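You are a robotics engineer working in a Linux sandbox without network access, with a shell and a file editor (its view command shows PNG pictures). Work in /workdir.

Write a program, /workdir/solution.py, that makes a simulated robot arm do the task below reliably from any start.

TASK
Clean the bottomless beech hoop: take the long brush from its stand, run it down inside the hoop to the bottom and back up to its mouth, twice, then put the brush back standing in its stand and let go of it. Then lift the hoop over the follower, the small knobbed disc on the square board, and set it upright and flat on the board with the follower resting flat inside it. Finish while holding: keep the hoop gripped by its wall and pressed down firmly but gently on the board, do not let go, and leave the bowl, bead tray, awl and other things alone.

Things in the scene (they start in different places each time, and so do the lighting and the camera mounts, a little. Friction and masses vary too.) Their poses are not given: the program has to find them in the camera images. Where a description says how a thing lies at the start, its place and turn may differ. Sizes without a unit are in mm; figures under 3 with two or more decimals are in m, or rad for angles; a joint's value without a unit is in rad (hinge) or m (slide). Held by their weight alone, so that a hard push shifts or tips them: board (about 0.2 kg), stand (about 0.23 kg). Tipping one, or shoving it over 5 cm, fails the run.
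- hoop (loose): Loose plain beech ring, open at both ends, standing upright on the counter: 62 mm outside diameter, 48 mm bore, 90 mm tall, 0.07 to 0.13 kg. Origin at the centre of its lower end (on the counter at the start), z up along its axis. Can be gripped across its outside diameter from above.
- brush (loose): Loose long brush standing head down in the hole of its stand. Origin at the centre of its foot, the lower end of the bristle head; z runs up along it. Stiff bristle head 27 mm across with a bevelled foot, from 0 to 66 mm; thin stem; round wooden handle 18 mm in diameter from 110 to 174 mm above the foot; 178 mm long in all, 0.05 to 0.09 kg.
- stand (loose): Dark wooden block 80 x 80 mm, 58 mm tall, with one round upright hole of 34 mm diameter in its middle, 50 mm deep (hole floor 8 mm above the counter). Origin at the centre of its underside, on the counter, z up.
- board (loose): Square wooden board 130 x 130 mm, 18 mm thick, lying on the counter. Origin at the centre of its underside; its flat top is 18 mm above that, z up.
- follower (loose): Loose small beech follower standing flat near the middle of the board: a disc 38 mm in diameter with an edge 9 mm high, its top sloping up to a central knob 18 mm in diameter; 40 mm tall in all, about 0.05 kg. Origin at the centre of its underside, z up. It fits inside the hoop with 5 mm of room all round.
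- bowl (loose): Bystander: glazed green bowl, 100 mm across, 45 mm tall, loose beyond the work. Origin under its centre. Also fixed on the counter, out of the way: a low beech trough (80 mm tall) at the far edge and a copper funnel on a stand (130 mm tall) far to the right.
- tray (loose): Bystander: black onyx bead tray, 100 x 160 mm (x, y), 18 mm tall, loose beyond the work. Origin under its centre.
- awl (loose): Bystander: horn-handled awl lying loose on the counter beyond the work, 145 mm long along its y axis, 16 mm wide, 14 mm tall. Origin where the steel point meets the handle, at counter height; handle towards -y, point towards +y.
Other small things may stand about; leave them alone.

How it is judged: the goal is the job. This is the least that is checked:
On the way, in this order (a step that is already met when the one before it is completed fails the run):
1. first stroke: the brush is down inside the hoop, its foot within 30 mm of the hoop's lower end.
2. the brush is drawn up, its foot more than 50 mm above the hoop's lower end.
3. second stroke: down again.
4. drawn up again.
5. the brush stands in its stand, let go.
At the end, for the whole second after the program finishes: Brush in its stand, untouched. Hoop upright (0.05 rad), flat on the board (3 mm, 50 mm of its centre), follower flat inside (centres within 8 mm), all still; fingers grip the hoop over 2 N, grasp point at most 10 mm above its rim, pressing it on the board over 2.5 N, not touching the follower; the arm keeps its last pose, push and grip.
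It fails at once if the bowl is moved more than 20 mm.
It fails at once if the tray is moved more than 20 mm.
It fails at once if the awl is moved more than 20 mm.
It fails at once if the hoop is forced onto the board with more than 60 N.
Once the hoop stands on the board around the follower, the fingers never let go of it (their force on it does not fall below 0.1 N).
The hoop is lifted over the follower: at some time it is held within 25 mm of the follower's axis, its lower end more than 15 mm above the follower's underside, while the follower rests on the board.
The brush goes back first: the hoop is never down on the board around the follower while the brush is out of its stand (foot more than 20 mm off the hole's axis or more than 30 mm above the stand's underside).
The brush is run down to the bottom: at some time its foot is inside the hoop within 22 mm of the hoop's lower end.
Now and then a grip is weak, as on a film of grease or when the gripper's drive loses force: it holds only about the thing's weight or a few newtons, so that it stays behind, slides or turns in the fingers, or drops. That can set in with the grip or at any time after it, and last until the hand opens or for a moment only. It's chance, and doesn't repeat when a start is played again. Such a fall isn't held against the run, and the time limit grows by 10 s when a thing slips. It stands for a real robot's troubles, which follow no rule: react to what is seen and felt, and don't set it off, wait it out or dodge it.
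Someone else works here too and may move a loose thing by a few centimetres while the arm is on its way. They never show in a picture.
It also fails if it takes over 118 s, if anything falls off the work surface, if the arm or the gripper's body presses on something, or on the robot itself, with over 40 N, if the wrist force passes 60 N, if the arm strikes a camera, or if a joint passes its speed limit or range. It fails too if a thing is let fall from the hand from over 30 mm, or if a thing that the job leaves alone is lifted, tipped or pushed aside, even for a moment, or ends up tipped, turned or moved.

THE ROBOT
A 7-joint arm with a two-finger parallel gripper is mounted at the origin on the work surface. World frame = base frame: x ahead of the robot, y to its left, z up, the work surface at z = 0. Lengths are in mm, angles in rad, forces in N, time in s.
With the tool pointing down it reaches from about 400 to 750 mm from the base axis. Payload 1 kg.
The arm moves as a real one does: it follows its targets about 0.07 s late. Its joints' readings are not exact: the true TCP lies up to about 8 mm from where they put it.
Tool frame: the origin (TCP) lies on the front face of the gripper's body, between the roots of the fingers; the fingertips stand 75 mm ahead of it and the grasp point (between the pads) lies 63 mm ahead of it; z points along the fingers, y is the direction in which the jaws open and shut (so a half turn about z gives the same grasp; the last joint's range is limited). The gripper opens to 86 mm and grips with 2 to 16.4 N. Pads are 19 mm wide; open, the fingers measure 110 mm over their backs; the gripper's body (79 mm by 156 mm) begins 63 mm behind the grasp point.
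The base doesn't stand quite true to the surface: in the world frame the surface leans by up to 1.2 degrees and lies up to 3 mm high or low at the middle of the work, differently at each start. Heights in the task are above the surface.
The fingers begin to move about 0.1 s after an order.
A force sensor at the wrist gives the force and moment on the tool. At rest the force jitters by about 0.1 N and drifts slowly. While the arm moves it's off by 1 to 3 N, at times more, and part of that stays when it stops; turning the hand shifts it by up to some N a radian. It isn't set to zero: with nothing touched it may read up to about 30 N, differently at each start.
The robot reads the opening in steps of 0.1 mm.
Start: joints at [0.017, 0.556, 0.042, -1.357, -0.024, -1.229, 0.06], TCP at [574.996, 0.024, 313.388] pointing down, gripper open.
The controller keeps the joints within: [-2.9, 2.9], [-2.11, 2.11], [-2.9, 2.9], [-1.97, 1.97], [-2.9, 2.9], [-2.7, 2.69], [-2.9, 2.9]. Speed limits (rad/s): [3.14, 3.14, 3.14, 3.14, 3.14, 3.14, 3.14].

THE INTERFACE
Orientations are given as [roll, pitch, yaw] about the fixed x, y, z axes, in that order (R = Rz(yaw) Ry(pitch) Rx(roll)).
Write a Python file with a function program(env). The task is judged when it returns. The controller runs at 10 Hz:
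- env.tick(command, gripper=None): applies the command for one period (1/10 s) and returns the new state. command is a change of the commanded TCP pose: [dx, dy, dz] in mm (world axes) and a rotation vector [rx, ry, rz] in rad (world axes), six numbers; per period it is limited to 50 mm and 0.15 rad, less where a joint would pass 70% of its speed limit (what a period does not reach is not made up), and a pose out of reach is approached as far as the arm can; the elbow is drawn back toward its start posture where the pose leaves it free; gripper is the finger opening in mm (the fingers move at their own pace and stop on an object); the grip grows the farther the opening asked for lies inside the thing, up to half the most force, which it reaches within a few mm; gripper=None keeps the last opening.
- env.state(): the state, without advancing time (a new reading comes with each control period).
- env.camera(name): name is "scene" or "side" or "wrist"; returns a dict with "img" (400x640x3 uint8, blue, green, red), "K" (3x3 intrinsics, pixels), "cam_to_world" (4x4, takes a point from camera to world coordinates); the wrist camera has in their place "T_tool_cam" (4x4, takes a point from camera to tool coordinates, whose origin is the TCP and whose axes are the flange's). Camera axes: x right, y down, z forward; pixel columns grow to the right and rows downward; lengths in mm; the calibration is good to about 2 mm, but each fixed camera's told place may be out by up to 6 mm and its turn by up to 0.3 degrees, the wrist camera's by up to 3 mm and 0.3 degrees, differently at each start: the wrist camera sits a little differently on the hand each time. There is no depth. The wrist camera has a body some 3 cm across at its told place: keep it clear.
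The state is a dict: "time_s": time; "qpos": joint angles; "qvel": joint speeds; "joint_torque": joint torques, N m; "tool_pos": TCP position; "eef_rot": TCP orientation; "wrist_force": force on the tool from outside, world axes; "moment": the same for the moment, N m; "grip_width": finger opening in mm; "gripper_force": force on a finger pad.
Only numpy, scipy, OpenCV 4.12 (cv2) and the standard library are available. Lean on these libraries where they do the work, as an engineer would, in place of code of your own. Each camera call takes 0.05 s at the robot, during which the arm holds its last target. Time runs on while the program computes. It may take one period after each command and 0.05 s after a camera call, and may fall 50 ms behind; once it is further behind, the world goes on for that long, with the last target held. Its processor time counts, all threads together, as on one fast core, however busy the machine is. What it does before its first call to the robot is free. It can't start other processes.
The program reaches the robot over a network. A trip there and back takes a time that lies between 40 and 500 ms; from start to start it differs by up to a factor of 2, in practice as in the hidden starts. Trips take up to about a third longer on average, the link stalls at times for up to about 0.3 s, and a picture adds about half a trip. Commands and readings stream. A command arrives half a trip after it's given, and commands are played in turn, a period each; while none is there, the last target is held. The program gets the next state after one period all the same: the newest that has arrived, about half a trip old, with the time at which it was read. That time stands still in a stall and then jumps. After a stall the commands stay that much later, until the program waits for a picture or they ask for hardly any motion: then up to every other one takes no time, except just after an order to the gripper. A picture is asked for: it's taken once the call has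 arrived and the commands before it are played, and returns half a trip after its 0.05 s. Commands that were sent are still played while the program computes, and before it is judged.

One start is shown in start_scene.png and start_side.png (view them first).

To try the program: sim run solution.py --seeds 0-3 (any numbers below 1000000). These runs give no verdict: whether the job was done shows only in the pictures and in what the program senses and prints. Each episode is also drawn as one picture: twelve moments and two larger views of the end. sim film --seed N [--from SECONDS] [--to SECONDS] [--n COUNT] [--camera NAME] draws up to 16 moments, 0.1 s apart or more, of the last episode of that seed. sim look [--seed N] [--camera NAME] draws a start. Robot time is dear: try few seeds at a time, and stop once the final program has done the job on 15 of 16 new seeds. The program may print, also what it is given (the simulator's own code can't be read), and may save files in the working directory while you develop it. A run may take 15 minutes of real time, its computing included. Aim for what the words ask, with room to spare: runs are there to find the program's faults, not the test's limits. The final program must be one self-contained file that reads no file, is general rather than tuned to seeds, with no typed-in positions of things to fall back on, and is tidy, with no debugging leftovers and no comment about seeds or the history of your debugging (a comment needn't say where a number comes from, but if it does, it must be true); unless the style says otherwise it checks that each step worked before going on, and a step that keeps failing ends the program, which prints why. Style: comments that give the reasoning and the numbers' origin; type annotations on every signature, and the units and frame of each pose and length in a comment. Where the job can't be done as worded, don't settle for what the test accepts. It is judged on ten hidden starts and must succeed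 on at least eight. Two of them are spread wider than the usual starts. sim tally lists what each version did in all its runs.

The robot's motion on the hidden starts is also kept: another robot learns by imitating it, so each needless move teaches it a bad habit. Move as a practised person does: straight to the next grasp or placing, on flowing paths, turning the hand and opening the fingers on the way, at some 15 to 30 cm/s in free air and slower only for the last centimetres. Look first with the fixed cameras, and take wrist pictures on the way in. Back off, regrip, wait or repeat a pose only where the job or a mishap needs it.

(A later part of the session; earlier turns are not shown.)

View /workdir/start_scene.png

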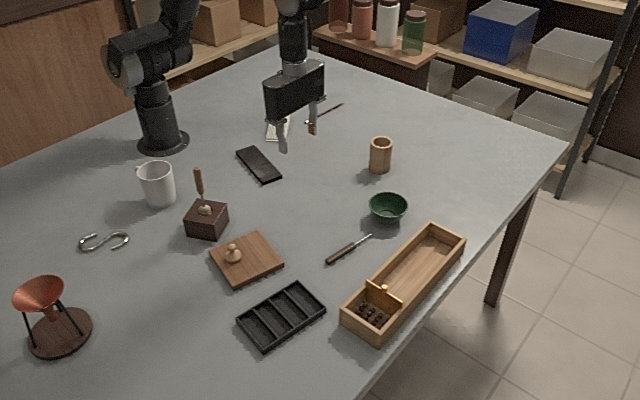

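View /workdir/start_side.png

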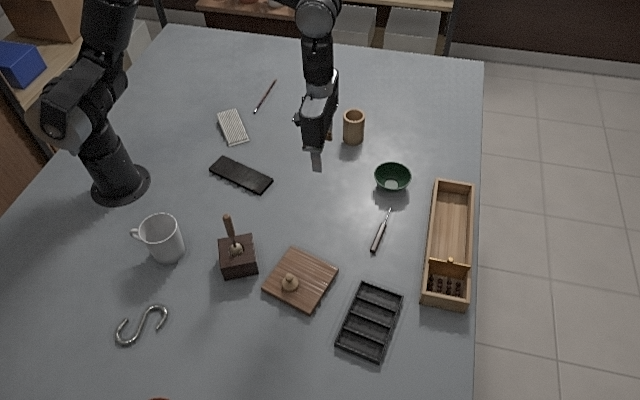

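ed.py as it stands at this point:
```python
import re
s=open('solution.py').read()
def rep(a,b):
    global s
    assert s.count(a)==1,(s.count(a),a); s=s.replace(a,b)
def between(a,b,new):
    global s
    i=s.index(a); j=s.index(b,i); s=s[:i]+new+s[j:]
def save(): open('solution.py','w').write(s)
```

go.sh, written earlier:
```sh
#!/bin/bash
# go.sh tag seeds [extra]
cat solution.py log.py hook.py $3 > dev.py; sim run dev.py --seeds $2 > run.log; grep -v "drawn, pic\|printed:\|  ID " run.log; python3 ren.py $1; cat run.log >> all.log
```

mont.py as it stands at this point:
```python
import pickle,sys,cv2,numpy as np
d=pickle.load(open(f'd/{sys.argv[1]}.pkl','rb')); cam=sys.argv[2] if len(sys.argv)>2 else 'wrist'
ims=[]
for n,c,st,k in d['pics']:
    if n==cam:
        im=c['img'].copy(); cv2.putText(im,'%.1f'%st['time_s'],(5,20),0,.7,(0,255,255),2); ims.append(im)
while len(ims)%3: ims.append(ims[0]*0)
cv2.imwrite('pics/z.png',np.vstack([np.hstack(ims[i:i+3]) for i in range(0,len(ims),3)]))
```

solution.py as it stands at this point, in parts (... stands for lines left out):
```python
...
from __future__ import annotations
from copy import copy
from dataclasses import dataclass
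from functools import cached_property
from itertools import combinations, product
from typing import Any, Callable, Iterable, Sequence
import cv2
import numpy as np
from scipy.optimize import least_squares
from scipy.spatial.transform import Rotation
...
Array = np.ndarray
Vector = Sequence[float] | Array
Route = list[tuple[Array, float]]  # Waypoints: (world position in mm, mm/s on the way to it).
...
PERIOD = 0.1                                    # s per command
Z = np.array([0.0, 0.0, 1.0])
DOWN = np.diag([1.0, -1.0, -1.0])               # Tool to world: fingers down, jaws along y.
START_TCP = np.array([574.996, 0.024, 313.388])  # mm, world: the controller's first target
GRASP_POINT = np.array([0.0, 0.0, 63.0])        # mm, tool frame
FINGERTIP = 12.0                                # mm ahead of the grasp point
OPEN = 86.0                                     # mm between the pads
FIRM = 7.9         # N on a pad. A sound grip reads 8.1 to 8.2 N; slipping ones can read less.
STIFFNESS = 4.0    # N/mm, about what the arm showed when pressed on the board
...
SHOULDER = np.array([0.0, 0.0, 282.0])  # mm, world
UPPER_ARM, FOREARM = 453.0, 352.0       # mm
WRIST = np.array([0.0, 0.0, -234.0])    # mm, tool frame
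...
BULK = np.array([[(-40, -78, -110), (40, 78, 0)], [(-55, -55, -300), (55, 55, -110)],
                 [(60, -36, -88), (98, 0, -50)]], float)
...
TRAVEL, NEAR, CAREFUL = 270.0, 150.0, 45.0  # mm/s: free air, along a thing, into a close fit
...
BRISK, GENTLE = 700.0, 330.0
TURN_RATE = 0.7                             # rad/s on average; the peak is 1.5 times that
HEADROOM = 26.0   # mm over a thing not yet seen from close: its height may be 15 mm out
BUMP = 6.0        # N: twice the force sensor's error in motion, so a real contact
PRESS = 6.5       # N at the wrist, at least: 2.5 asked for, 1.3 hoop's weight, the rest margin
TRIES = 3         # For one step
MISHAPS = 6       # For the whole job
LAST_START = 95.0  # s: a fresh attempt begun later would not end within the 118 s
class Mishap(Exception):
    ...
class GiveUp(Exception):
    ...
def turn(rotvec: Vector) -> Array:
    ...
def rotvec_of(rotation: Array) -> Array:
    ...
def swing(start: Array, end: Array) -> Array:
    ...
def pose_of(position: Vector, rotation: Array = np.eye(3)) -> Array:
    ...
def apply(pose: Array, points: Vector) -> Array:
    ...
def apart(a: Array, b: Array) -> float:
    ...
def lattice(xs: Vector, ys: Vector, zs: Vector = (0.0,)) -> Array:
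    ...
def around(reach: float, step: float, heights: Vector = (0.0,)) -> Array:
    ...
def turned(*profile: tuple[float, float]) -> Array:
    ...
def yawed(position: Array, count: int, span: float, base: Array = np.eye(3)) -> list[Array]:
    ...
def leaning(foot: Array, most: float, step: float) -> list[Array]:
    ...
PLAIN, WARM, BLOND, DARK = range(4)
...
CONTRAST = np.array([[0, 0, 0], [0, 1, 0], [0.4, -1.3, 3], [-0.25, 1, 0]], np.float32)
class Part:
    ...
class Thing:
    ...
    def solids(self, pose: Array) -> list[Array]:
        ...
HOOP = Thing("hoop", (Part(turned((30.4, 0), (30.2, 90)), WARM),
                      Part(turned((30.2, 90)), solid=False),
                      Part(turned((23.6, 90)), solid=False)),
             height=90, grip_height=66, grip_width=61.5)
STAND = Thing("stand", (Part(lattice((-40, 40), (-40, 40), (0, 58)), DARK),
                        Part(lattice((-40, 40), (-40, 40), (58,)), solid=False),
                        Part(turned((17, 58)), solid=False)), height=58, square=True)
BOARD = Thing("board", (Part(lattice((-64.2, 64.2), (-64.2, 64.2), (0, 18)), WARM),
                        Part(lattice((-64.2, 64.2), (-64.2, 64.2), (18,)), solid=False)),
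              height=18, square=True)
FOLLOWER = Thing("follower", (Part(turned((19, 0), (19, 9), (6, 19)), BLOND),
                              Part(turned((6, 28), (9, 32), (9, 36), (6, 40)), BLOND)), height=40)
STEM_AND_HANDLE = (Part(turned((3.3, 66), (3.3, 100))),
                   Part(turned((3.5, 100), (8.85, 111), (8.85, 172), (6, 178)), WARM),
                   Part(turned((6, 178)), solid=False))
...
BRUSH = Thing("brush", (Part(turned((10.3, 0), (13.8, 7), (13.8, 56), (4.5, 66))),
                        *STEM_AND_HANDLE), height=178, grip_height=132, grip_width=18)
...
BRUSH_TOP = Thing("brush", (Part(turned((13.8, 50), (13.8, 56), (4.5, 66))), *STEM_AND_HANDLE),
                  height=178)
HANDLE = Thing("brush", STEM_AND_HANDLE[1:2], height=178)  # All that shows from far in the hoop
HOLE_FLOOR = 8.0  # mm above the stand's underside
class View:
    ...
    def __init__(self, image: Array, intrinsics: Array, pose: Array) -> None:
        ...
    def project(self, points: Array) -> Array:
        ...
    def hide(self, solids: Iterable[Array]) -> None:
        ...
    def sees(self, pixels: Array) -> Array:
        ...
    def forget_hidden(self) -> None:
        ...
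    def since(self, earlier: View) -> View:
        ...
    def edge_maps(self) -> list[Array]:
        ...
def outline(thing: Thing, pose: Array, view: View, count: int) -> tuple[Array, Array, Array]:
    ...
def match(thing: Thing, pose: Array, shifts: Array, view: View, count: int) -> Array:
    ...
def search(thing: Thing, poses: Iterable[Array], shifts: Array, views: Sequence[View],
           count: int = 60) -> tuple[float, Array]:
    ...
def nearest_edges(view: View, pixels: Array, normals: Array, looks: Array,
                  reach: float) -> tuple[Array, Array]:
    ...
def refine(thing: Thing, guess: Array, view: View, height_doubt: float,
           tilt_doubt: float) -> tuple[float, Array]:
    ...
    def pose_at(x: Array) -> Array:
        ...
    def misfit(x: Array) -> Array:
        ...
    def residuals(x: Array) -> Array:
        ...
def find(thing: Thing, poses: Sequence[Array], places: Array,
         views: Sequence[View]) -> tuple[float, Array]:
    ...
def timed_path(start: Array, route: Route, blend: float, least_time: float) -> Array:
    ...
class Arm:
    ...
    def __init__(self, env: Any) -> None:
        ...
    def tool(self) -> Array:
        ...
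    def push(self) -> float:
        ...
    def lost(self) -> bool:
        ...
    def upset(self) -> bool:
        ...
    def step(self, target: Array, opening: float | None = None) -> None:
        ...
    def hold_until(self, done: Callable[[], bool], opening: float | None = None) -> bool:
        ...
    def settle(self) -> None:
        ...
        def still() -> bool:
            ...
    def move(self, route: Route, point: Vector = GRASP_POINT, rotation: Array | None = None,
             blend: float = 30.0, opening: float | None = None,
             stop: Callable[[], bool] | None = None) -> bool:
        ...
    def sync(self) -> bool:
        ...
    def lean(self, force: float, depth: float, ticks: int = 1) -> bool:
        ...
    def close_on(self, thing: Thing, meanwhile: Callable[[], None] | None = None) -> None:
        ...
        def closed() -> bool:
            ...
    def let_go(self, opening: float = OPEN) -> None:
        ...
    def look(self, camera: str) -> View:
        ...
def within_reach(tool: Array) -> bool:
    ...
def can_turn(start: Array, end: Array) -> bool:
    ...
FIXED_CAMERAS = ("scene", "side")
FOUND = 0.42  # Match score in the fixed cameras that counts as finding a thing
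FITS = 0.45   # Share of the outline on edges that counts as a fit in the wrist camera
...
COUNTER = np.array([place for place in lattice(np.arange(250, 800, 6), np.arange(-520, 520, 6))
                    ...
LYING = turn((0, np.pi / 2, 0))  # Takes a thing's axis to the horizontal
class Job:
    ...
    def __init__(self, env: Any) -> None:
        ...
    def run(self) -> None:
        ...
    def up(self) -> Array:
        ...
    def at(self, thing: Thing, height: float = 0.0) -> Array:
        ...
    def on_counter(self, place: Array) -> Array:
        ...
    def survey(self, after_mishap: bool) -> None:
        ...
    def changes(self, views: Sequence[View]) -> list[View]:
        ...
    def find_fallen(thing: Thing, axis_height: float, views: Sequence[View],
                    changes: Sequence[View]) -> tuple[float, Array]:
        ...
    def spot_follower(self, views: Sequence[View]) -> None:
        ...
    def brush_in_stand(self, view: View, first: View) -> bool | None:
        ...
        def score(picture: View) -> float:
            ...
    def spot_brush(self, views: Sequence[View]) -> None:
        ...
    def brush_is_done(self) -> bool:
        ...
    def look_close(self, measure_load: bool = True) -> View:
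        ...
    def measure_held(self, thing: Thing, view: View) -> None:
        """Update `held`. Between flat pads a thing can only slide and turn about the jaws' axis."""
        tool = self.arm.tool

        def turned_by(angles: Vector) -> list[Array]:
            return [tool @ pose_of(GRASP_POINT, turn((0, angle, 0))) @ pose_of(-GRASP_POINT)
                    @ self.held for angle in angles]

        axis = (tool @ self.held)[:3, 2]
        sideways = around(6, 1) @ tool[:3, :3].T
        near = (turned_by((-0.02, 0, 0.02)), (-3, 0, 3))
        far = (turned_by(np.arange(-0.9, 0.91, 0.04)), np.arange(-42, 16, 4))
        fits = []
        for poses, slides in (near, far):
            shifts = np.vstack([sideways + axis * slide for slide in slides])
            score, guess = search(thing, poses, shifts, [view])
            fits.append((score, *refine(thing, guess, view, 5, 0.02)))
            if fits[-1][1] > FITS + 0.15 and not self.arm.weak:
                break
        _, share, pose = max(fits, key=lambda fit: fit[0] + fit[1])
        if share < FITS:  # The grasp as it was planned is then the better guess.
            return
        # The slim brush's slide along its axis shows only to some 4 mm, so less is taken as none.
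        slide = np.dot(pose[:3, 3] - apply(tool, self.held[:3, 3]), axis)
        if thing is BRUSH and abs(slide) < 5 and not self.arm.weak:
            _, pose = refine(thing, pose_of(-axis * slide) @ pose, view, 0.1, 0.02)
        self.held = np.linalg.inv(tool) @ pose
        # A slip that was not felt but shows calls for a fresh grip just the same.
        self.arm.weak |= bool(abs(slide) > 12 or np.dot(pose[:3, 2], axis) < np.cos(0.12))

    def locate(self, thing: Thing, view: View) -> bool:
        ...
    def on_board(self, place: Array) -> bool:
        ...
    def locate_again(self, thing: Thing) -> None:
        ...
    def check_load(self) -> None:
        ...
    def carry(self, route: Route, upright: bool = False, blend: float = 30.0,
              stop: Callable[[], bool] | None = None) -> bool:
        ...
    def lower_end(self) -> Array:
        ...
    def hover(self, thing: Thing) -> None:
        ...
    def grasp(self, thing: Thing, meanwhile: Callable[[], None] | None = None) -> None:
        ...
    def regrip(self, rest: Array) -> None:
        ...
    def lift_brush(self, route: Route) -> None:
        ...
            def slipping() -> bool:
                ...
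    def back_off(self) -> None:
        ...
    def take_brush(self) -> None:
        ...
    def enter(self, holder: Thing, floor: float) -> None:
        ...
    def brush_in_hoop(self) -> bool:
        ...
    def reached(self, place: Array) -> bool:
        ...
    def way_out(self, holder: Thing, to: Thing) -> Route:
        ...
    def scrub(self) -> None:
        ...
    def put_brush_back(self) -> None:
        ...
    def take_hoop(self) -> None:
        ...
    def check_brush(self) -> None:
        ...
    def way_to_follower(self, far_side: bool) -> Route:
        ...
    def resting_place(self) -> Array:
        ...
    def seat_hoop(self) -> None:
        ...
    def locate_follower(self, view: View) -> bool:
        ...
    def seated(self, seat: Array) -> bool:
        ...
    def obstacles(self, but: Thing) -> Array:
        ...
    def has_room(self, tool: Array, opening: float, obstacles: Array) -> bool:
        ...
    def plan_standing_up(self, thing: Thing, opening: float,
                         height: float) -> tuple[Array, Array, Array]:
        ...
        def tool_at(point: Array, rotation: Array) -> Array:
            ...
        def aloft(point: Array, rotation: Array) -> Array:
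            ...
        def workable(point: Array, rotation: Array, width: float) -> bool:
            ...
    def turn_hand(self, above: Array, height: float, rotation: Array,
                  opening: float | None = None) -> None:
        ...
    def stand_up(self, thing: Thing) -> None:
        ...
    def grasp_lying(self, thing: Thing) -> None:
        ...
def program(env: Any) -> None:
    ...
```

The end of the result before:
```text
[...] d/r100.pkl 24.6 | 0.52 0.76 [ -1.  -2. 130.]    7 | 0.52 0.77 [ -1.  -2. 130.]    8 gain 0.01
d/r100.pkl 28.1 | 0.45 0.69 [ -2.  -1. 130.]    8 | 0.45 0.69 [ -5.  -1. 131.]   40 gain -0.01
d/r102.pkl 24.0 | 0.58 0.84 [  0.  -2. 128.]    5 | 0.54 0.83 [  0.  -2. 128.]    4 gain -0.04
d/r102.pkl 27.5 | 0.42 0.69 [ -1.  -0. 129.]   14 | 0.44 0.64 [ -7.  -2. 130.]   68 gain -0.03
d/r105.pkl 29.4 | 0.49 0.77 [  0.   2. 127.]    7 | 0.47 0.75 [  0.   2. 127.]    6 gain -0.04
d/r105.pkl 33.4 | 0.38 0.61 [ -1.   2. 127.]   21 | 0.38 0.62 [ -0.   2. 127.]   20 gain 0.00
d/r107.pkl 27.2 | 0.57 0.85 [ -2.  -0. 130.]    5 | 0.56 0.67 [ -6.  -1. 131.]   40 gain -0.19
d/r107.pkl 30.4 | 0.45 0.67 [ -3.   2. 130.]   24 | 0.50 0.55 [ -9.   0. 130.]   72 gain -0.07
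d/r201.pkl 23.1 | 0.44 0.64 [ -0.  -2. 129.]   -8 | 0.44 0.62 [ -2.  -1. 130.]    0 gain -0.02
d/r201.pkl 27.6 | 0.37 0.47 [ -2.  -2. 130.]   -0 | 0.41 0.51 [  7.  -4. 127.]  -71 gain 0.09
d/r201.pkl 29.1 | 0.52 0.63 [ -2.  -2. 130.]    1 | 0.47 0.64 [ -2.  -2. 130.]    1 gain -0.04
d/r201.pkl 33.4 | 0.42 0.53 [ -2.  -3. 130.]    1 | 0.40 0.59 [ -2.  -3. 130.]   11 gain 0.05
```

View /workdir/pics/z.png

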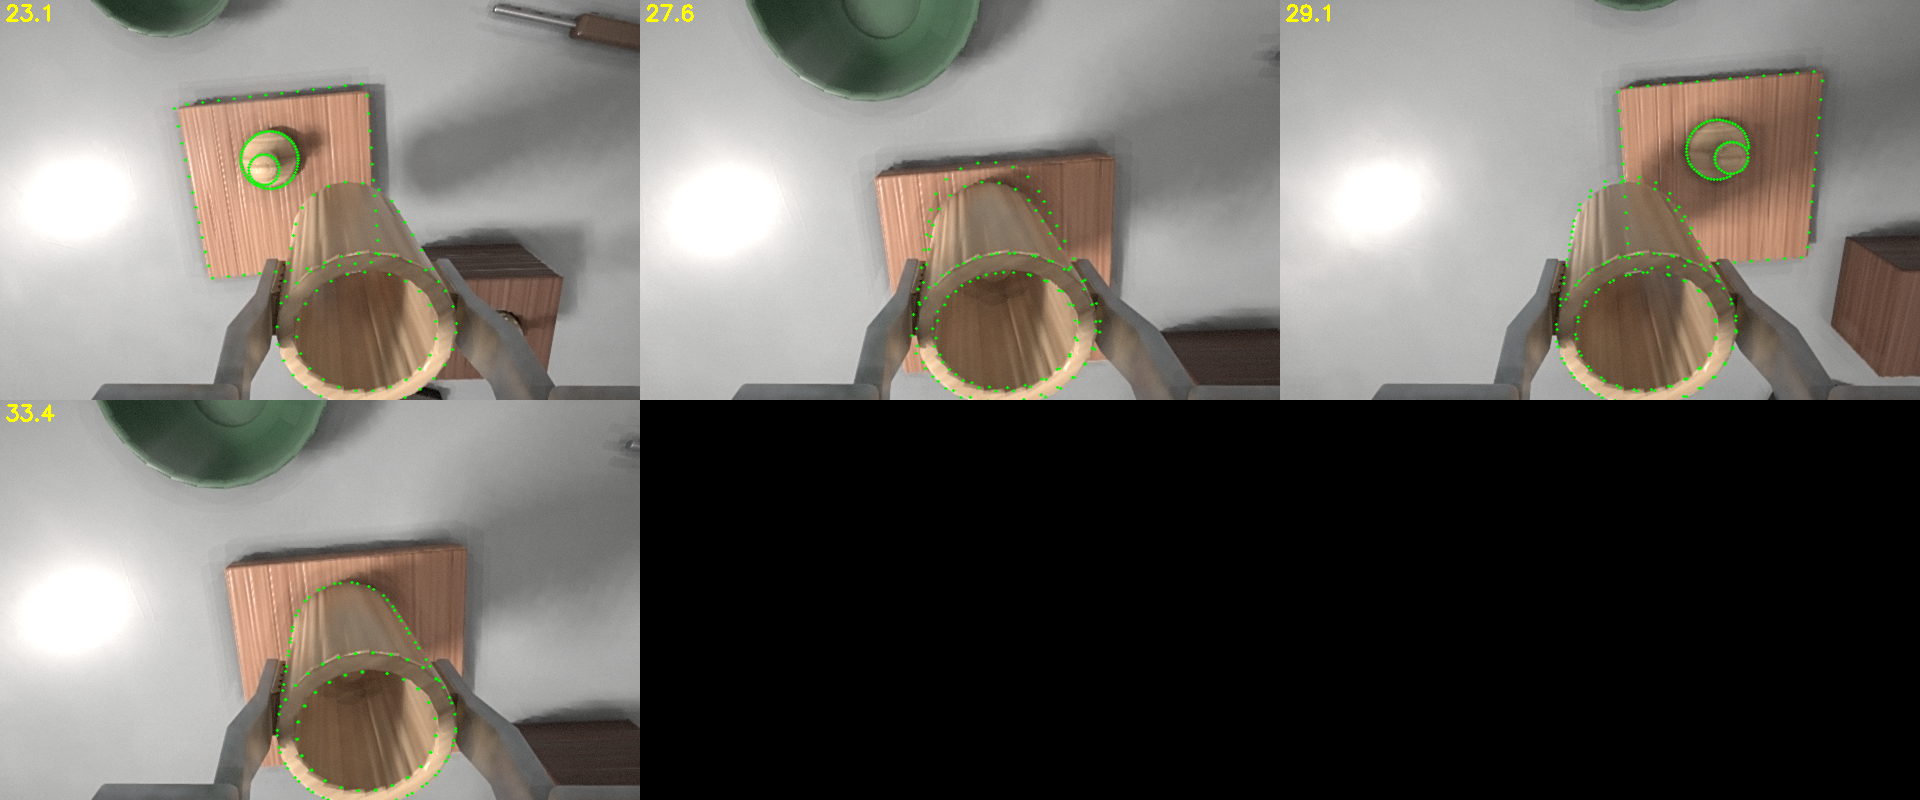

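```bash
cd /workdir && python3 - <<'E'
from ed import *
rep('''        for poses, slides in (near, far):
''','''        # The wide search has more stray edges to choose from, so it must match clearly better.
        for (poses, slides), handicap in ((near, 0.0), (far, 0.15)):
''')
rep("fits.append((score, *refine(","fits.append((score - handicap, *refine(")
save()
E
md5sum solution.py; sim run solution.py --seeds 300-303
```

```text
2b67b1f52dd3df94490f94a02e9df6ec  solution.py
seed 300: ran (31.21 s, 0.6 s of it while the program computed)
  peaks (forces smoothed over 0.04 s; joint_speed as a share of its limit): {'wrist_N': 11.6, 'joint_speed': 0.21}; upsets: ['hoop was moved 15 mm at 8.6 s']
  printed:
    8.9 s: the brush missed the hoop's mouth
    Done: the hoop stands round the follower, pressed with 12.4 N.
seed 301: ran (32.52 s, 0.48 s of it while the program computed)
  peaks (forces smoothed over 0.04 s; joint_speed as a share of its limit): {'wrist_N': 9.49, 'joint_speed': 0.22}; upsets: ['hoop was moved 23 mm at 8.0 s']
  printed:
    Done: the hoop stands round the follower, pressed with 10.3 N.
seed 302: ran (30.22 s, 0.59 s of it while the program computed)
  peaks (forces smoothed over 0.04 s; joint_speed as a share of its limit): {'wrist_N': 11.5, 'joint_speed': 0.27}; upsets: ['hoop was moved 35 mm at 6.9 s']
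  printed:
    Done: the hoop stands round the follower, pressed with 12.1 N.
seed 303: ran (31.22 s, 0.59 s of it while the program computed)
  peaks (forces smoothed over 0.04 s; joint_speed as a share of its limit): {'wrist_N': 10.73, 'joint_speed': 0.27}
  printed:
    Done: the hoop stands round the follower, pressed with 11.8 N.
seed 300 drawn, picture: /workdir/pics/film_71_300.png
seed 301 drawn, picture: /workdir/pics/film_71_301.png
seed 302 drawn, picture: /workdir/pics/film_71_302.png
seed 303 drawn, picture: /workdir/pics/film_71_303.png
4 run
```

```bash
cd /workdir && cat > ends.py <<'E'
import cv2,sys,glob,numpy as np
rows=[]
for s in sys.argv[1:]:
    f=max(glob.glob(f'pics/film_*_{s}.png'),key=lambda f:int(f.split('_')[1])); im=cv2.imread(f)[675:]
    cv2.putText(im,s,(520,30),0,1,(0,255,255),2); rows.append(cv2.resize(im,None,fx=.8,fy=.8,interpolation=cv2.INTER_AREA))
cv2.imwrite('pics/z.png',np.vstack([np.hstack(rows[i:i+2]) for i in range(0,len(rows),2)]))
E
python3 ends.py 300 301 302 303; sim film --seed 300 --from 7.5 --to 15 --n 16 --camera side
```

View /workdir/pics/z.png

```text
picture: /workdir/pics/part_2_300.png
```

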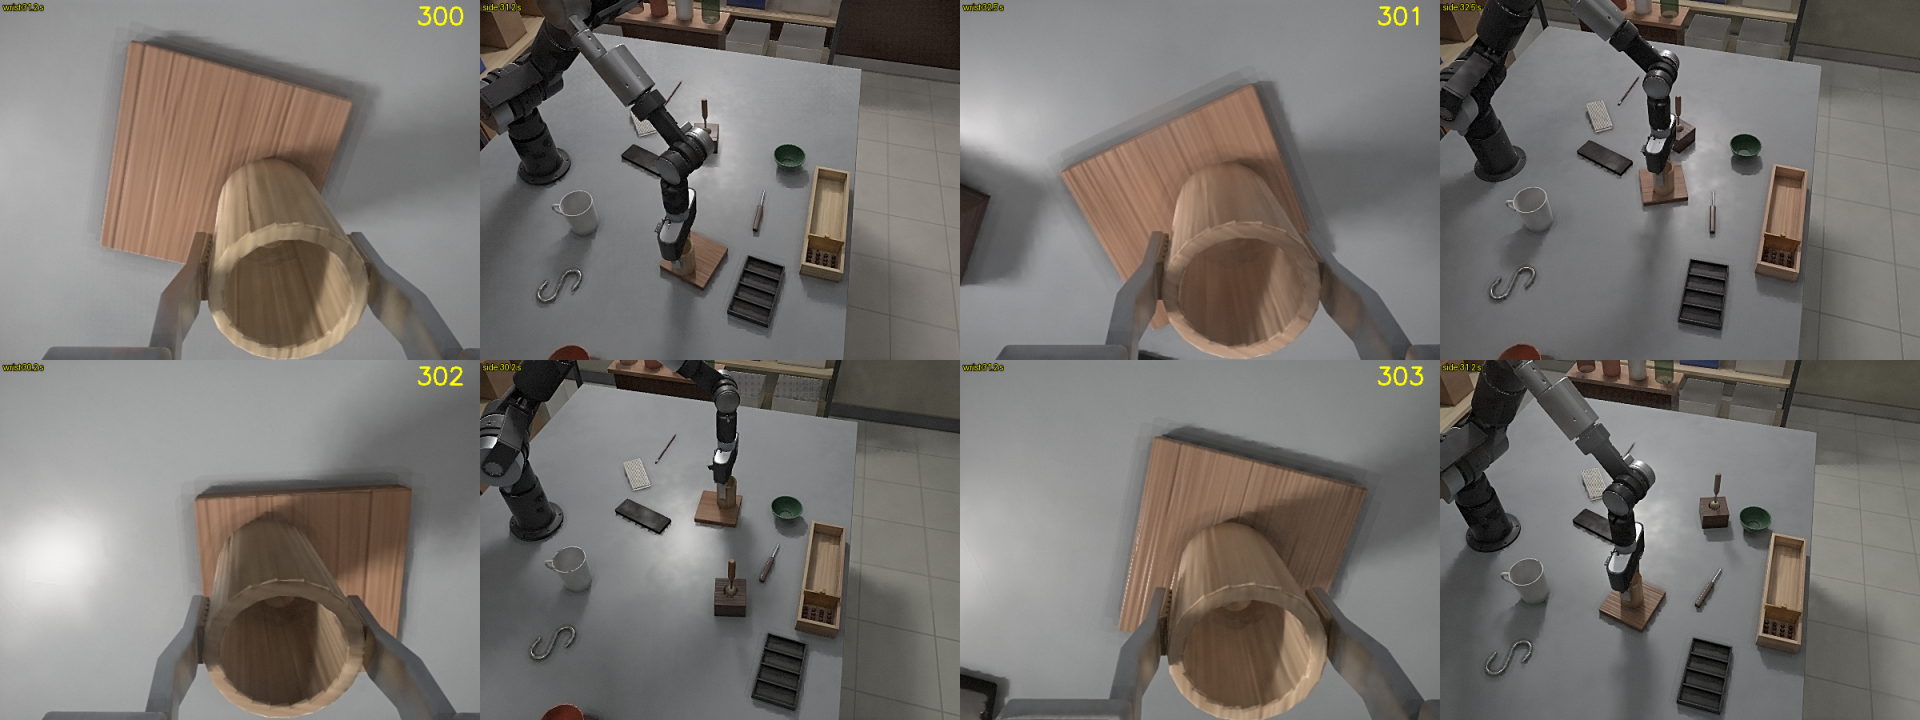

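View /workdir/pics/part_2_300.png

```bash
cd /workdir && sim run solution.py --seeds 304-307 && python3 ends.py 304 305 306 307
```

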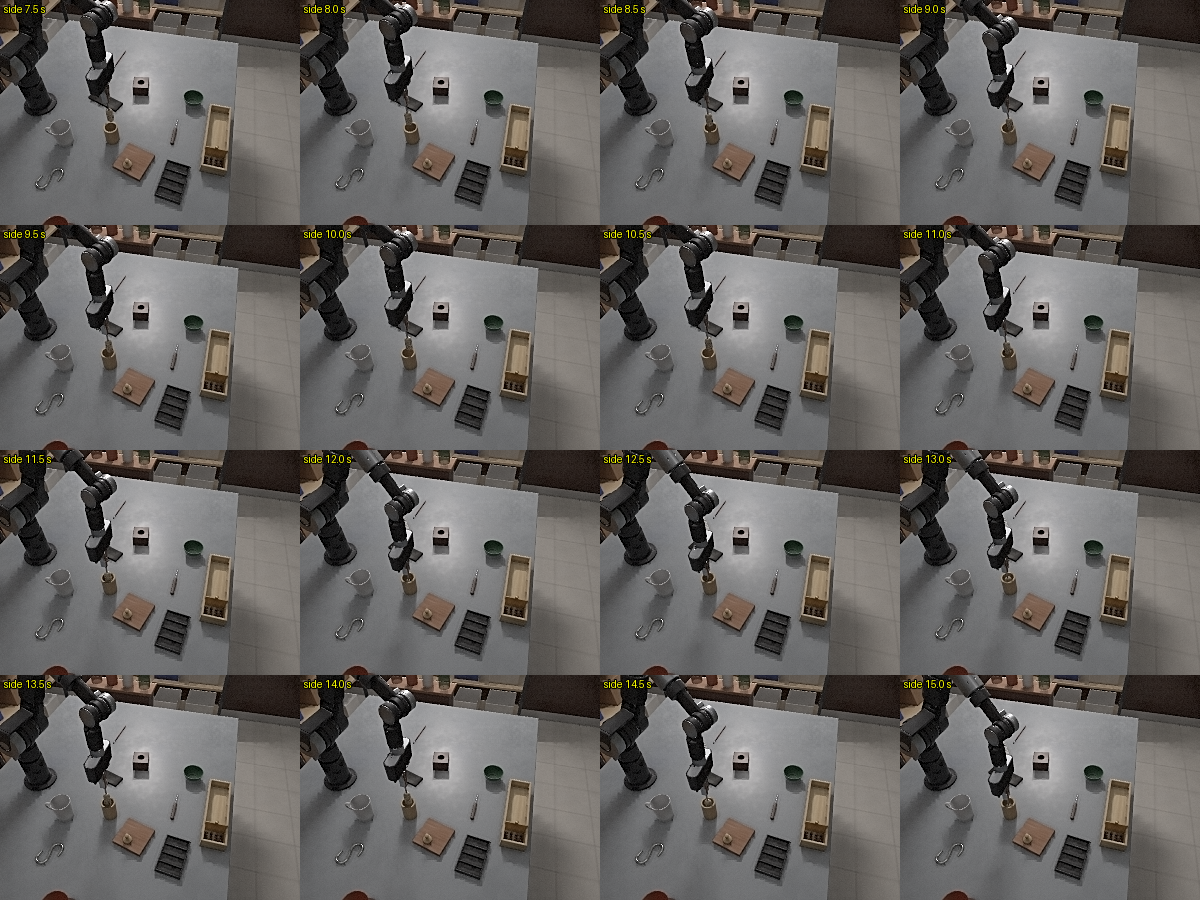

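```text
seed 304: ran (27.93 s, 0.5 s of it while the program computed)
  peaks (forces smoothed over 0.04 s; joint_speed as a share of its limit): {'wrist_N': 7.16, 'joint_speed': 0.17}
  printed:
    Done: the hoop stands round the follower, pressed with 7.8 N.
seed 305: ran (29.47 s, 0.52 s of it while the program computed)
  peaks (forces smoothed over 0.04 s; joint_speed as a share of its limit): {'wrist_N': 8.11, 'joint_speed': 0.25}; upsets: ['hoop was moved 32 mm at 6.4 s']
  printed:
    Done: the hoop stands round the follower, pressed with 8.4 N.
seed 306: ran (28.57 s, 0.56 s of it while the program computed)
  peaks (forces smoothed over 0.04 s; joint_speed as a share of its limit): {'wrist_N': 7.93, 'joint_speed': 0.19}; upsets: ['hoop was moved 31 mm at 1.5 s']
  printed:
    Done: the hoop stands round the follower, pressed with 9.3 N.
seed 307: ran (29.17 s, 0.5 s of it while the program computed)
  peaks (forces smoothed over 0.04 s; joint_speed as a share of its limit): {'wrist_N': 11.54, 'joint_speed': 0.19}
  printed:
    Done: the hoop stands round the follower, pressed with 12.4 N.
seed 304 drawn, picture: /workdir/pics/film_75_304.png
seed 305 drawn, picture: /workdir/pics/film_75_305.png
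seed 306 drawn, picture: /workdir/pics/film_75_306.png
seed 307 drawn, picture: /workdir/pics/film_75_307.png
4 run
```

View /workdir/pics/z.png

```bash
cd /workdir && sim run solution.py --seeds 308-311 && python3 ends.py 308 309 310 311
```

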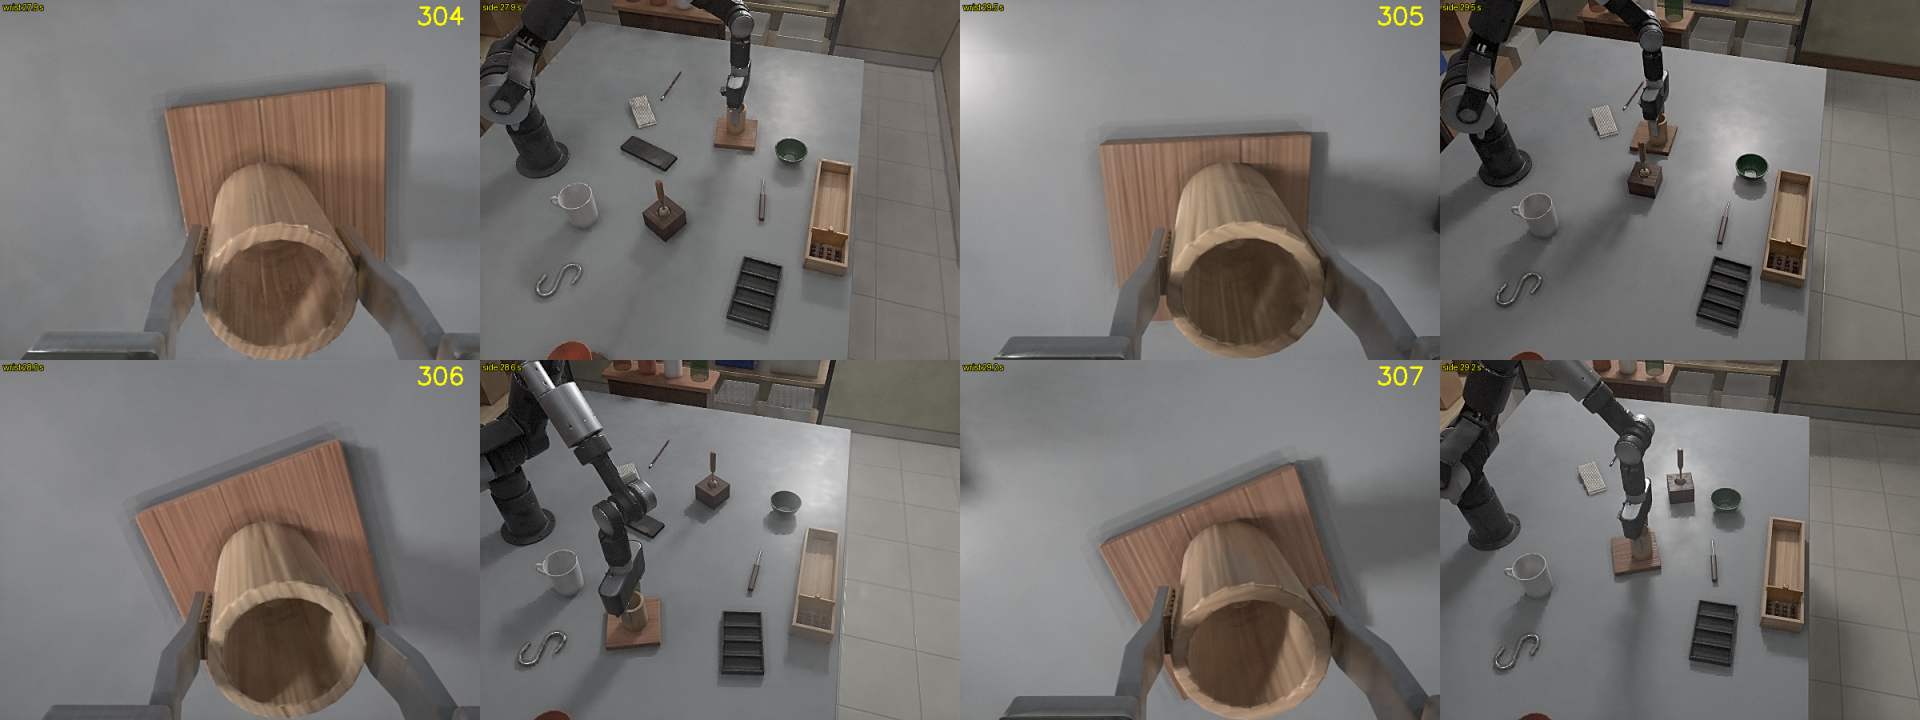

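```text
seed 308: ran (29.16 s, 0.51 s of it while the program computed)
  peaks (forces smoothed over 0.04 s; joint_speed as a share of its limit): {'wrist_N': 11.19, 'joint_speed': 0.2}; upsets: ['hoop was moved 21 mm at 1.8 s']
  printed:
    4.8 s: weak grip on the brush, gripping again
    Done: the hoop stands round the follower, pressed with 12.1 N.
seed 309: ran (29.79 s, 0.57 s of it while the program computed)
  peaks (forces smoothed over 0.04 s; joint_speed as a share of its limit): {'wrist_N': 6.74, 'joint_speed': 0.21}
  printed:
    4.3 s: weak grip on the brush, gripping again
    Done: the hoop stands round the follower, pressed with 7.6 N.
seed 310: ran (28.54 s, 0.61 s of it while the program computed)
  peaks (forces smoothed over 0.04 s; joint_speed as a share of its limit): {'wrist_N': 11.45, 'joint_speed': 0.23}
  printed:
    Done: the hoop stands round the follower, pressed with 11.3 N.
seed 311: ran (32.34 s, 0.57 s of it while the program computed)
  peaks (forces smoothed over 0.04 s; joint_speed as a share of its limit): {'wrist_N': 9.7, 'joint_speed': 0.2}
  printed:
    9.5 s: weak grip on the brush, gripping again
    Done: the hoop stands round the follower, pressed with 9.8 N.
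seed 308 drawn, picture: /workdir/pics/film_79_308.png
seed 309 drawn, picture: /workdir/pics/film_79_309.png
seed 310 drawn, picture: /workdir/pics/film_79_310.png
seed 311 drawn, picture: /workdir/pics/film_79_311.png
4 run
```

View /workdir/pics/z.png

```bash
cd /workdir && sim film --seed 311 --from 7.5 --to 12 --n 12 --camera wrist; sim film --seed 308 --from 3.4 --to 7 --n 12 --camera wrist; ./go.sh r 308,309,311 | grep -v '^      [0-9]'; python3 - <<'E'
import pickle,glob,numpy as np,os
for f in sorted(glob.glob('/workdir/d/*.pkl'),key=os.path.getmtime)[-3:]:
    d=pickle.load(open(f,'rb')); print(f,[(round(s['time_s'],1),round(s['gripper_force'],2)) for c,g,s in d['ticks'] if 0.8<s['gripper_force']<8.15])
E
```

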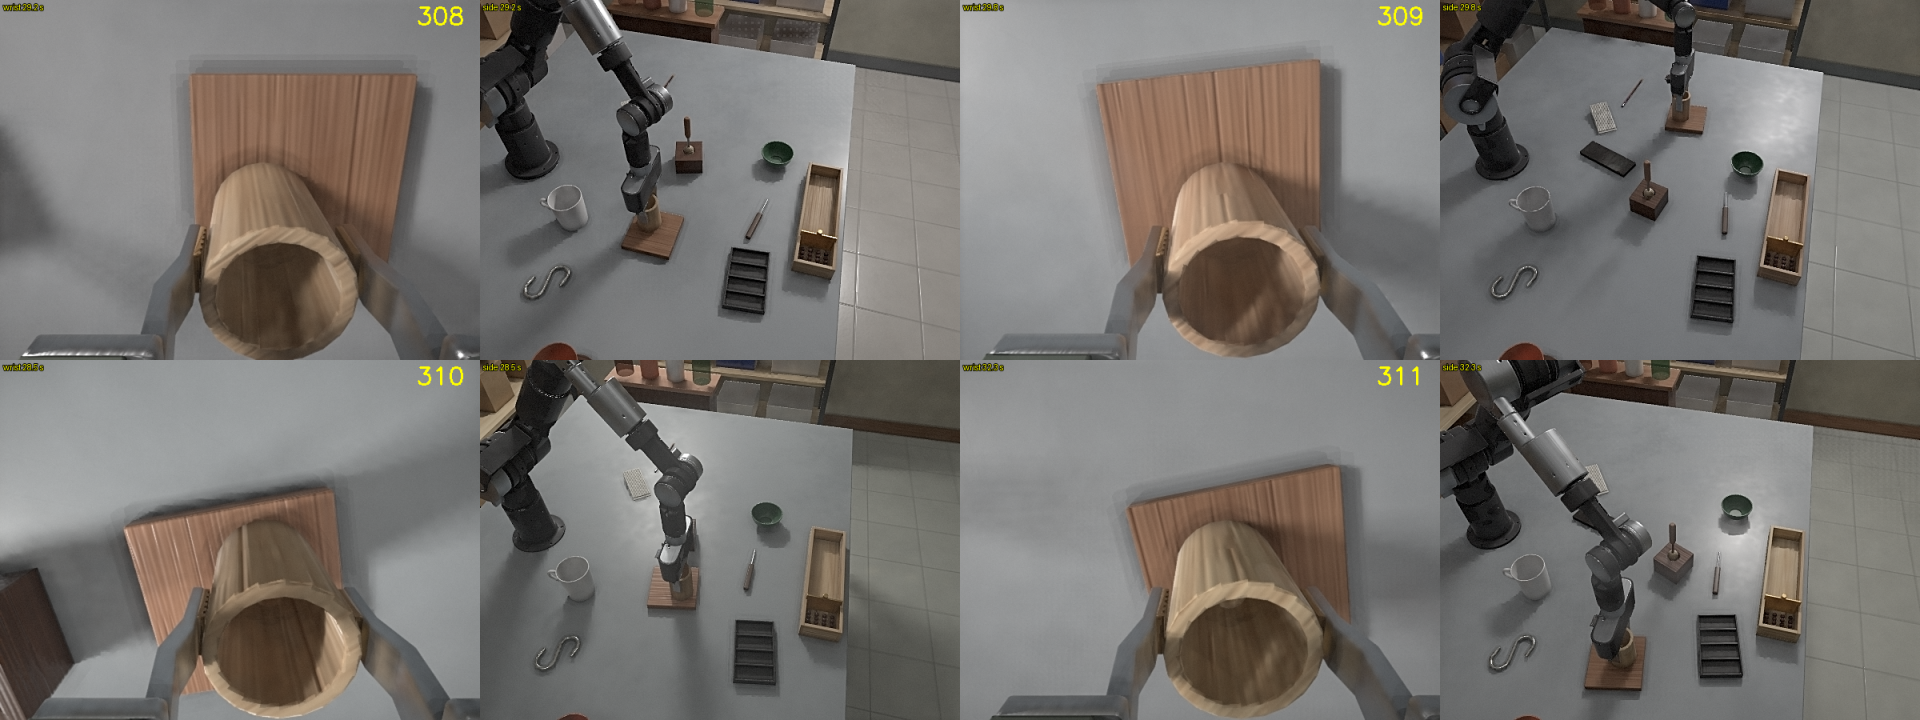

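```text
picture: /workdir/pics/part_3_311.png
picture: /workdir/pics/part_4_308.png
seed 308: ran (28.32 s, 0.42 s of it while the program computed)
  peaks (forces smoothed over 0.04 s; joint_speed as a share of its limit): {'wrist_N': 8.39, 'joint_speed': 0.21}; upsets: ['hoop was moved 21 mm at 1.8 s']
      glance 0.76
    Done: the hoop stands round the follower, pressed with 9.3 N.
seed 309: ran (29.22 s, 0.41 s of it while the program computed)
  peaks (forces smoothed over 0.04 s; joint_speed as a share of its limit): {'wrist_N': 8.12, 'joint_speed': 0.21}
      glance 0.65
    Done: the hoop stands round the follower, pressed with 8.9 N.
seed 311: ran (34.07 s, 0.42 s of it while the program computed)
  peaks (forces smoothed over 0.04 s; joint_speed as a share of its limit): {'wrist_N': 9.76, 'joint_speed': 0.2}
    9.4 s: weak grip on the brush, gripping again
      glance 0.79
    Done: the hoop stands round the follower, pressed with 10.1 N.
3 run
/workdir/d/r308.pkl [(4.3, 8.13), (4.4, 8.12), (4.5, 8.12), (4.6, 8.12), (4.7, 8.13), (4.8, 8.13), (4.9, 8.13), (5.0, 8.13), (5.1, 8.13), (5.2, 8.13), (5.3, 8.13), (5.3, 8.13), (5.3, 8.13), (5.6, 8.13), (5.7, 8.13), (5.8, 8.13), (5.9, 8.13), (6.0, 8.13), (6.7, 8.13), (6.7, 8.13), (6.9, 8.13), (7.0, 8.13), (7.0, 8.13), (7.1, 8.13), (7.2, 8.13), (7.3, 8.13), (7.4, 8.13), (7.5, 8.13), (7.7, 8.13), (7.8, 8.13), (7.8, 8.13), (8.0, 8.13), (8.1, 8.13), (8.2, 8.13), (8.3, 8.13), (8.3, 8.13), (8.8, 8.13), (8.9, 8.13), (9.0, 8.13), (9.1, 8.13), (9.2, 8.13), (9.3, 8.13), (9.4, 8.13), (9.5, 8.13), (9.6, 8.13), (9.7, 8.13), (9.8, 8.13), (9.9, 8.13), (10.0, 8.13), (10.1, 8.13), (10.2, 8.13), (10.3, 8.13), (10.4, 8.13), (10.5, 8.13), (10.6, 8.13), (10.7, 8.13), (10.8, 8.13), (10.9, 8.13), (11.0, 8.13), (11.1, 8.13), (11.2, 8.13), (11.3, 8.13), (11.4, 8.13), (11.5, 8.13), (11.6, 8.13), (11.7, 8.13), (11.8, 8.13), (11.9, 8.13), (12.0, 8.13), (12.1, 8.13), (12.2, 8.13), (12.3, 8.13), (12.4, 8.13), (12.5, 8.13), (12.6, 8.13), (12.7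, 8.13), (12.8, 8.13), (12.9, 8.13), (13.0, 8.13), (13.6, 8.13), (13.7, 8.13), (13.8, 8.13), (13.9, 8.13), (14.0, 8.13), (14.1, 8.13), (14.2, 8.13), (14.3, 8.13), (14.4, 8.13), (14.5, 8.13), (14.6, 8.13), (14.7, 8.13), (14.8, 8.13), (14.9, 8.13), (15.0, 8.13), (15.1, 8.13), (15.2, 8.13), (15.3, 8.13), (18.9, 8.08), (19.0, 8.07), (19.1, 8.07), (19.2, 8.08), (19.3, 8.07), (19.4, 8.08), (19.5, 8.07), (19.6, 8.07), (19.7, 8.07), (19.8, 8.07), (19.9, 8.07), (20.0, 8.08), (20.1, 8.08), (20.2, 8.08), (20.3, 8.07), (20.4, 8.08), (20.5, 8.08), (20.6, 8.08), (20.7, 8.07), (20.8, 8.07), (20.9, 8.07), (21.0, 8.07), (21.1, 8.07), (21.2, 8.07), (21.3, 8.07), (21.9, 8.07), (22.0, 8.07), (22.1, 8.07), (22.2, 8.08), (22.3, 8.07), (22.4, 8.07), (22.5, 8.07), (22.6, 8.08), (22.7, 8.08), (22.8, 8.07), (22.9, 8.08), (23.0, 8.07), (23.1, 8.08), (23.2, 8.07), (23.3, 8.07), (23.4, 8.07), (23.5, 8.07), (23.6, 8.07), (23.7, 8.07), (23.8, 8.07), (23.9, 8.07), (24.0, 8.07), (24.1, 8.07), (24.2, 8.07), (24.3, 8.07), (24.4, 8.06), (24.5, 8.01), (24.6, 8.02), (24.7, 8.02), (24.8, 8.02), (25.3, 8.02), (25.4, 8.02), (25.5, 8.02), (25.6, 8.02), (25.7, 8.02), (25.8, 8.02), (25.9, 8.02), (26.0, 8.02), (26.1, 8.02), (26.2, 8.02)]
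/workdir/d/r309.pkl [(19.7, 8.12), (19.8, 8.12), (19.9, 8.12), (19.9, 8.12), (20.1, 8.12), (20.2, 8.12), (20.2, 8.12), (20.4, 8.12), (20.4, 8.12), (20.6, 8.12), (20.7, 8.12), (20.8, 8.12), (20.9, 8.12), (21.0, 8.12), (21.1, 8.12), (21.2, 8.12), (21.3, 8.12), (21.4, 8.12), (21.4, 8.12), (21.6, 8.12), (21.7, 8.12), (21.8, 8.12), (21.8, 8.12), (22.0, 8.12), (22.1, 8.12), (22.2, 8.12), (22.3, 8.12), (22.4, 8.12), (22.4, 8.12), (22.6, 8.12), (22.7, 8.12), (22.8, 8.12), (22.9, 8.12), (23.4, 8.12), (23.5, 8.12), (23.6, 8.12), (23.6, 8.12), (23.7, 8.12), (23.8, 8.12), (24.0, 8.12), (24.1, 8.12), (24.2, 8.12), (24.2, 8.12), (24.4, 8.12), (24.5, 8.12), (24.6, 8.12), (24.7, 8.12), (24.8, 8.12), (24.9, 8.12), (25.0, 8.12), (25.1, 8.09), (25.1, 8.07), (25.3, 8.07), (25.4, 8.06), (25.4, 8.06), (25.6, 8.06), (25.7, 8.05), (25.8, 8.06), (26.2, 8.06), (26.4, 8.06), (26.4, 8.06), (26.6, 8.06), (26.6, 8.06), (26.8, 8.06), (26.8, 8.06), (26.9, 8.06), (27.1, 8.06), (27.2, 8.06)]
/workdir/d/r311.pkl []
```

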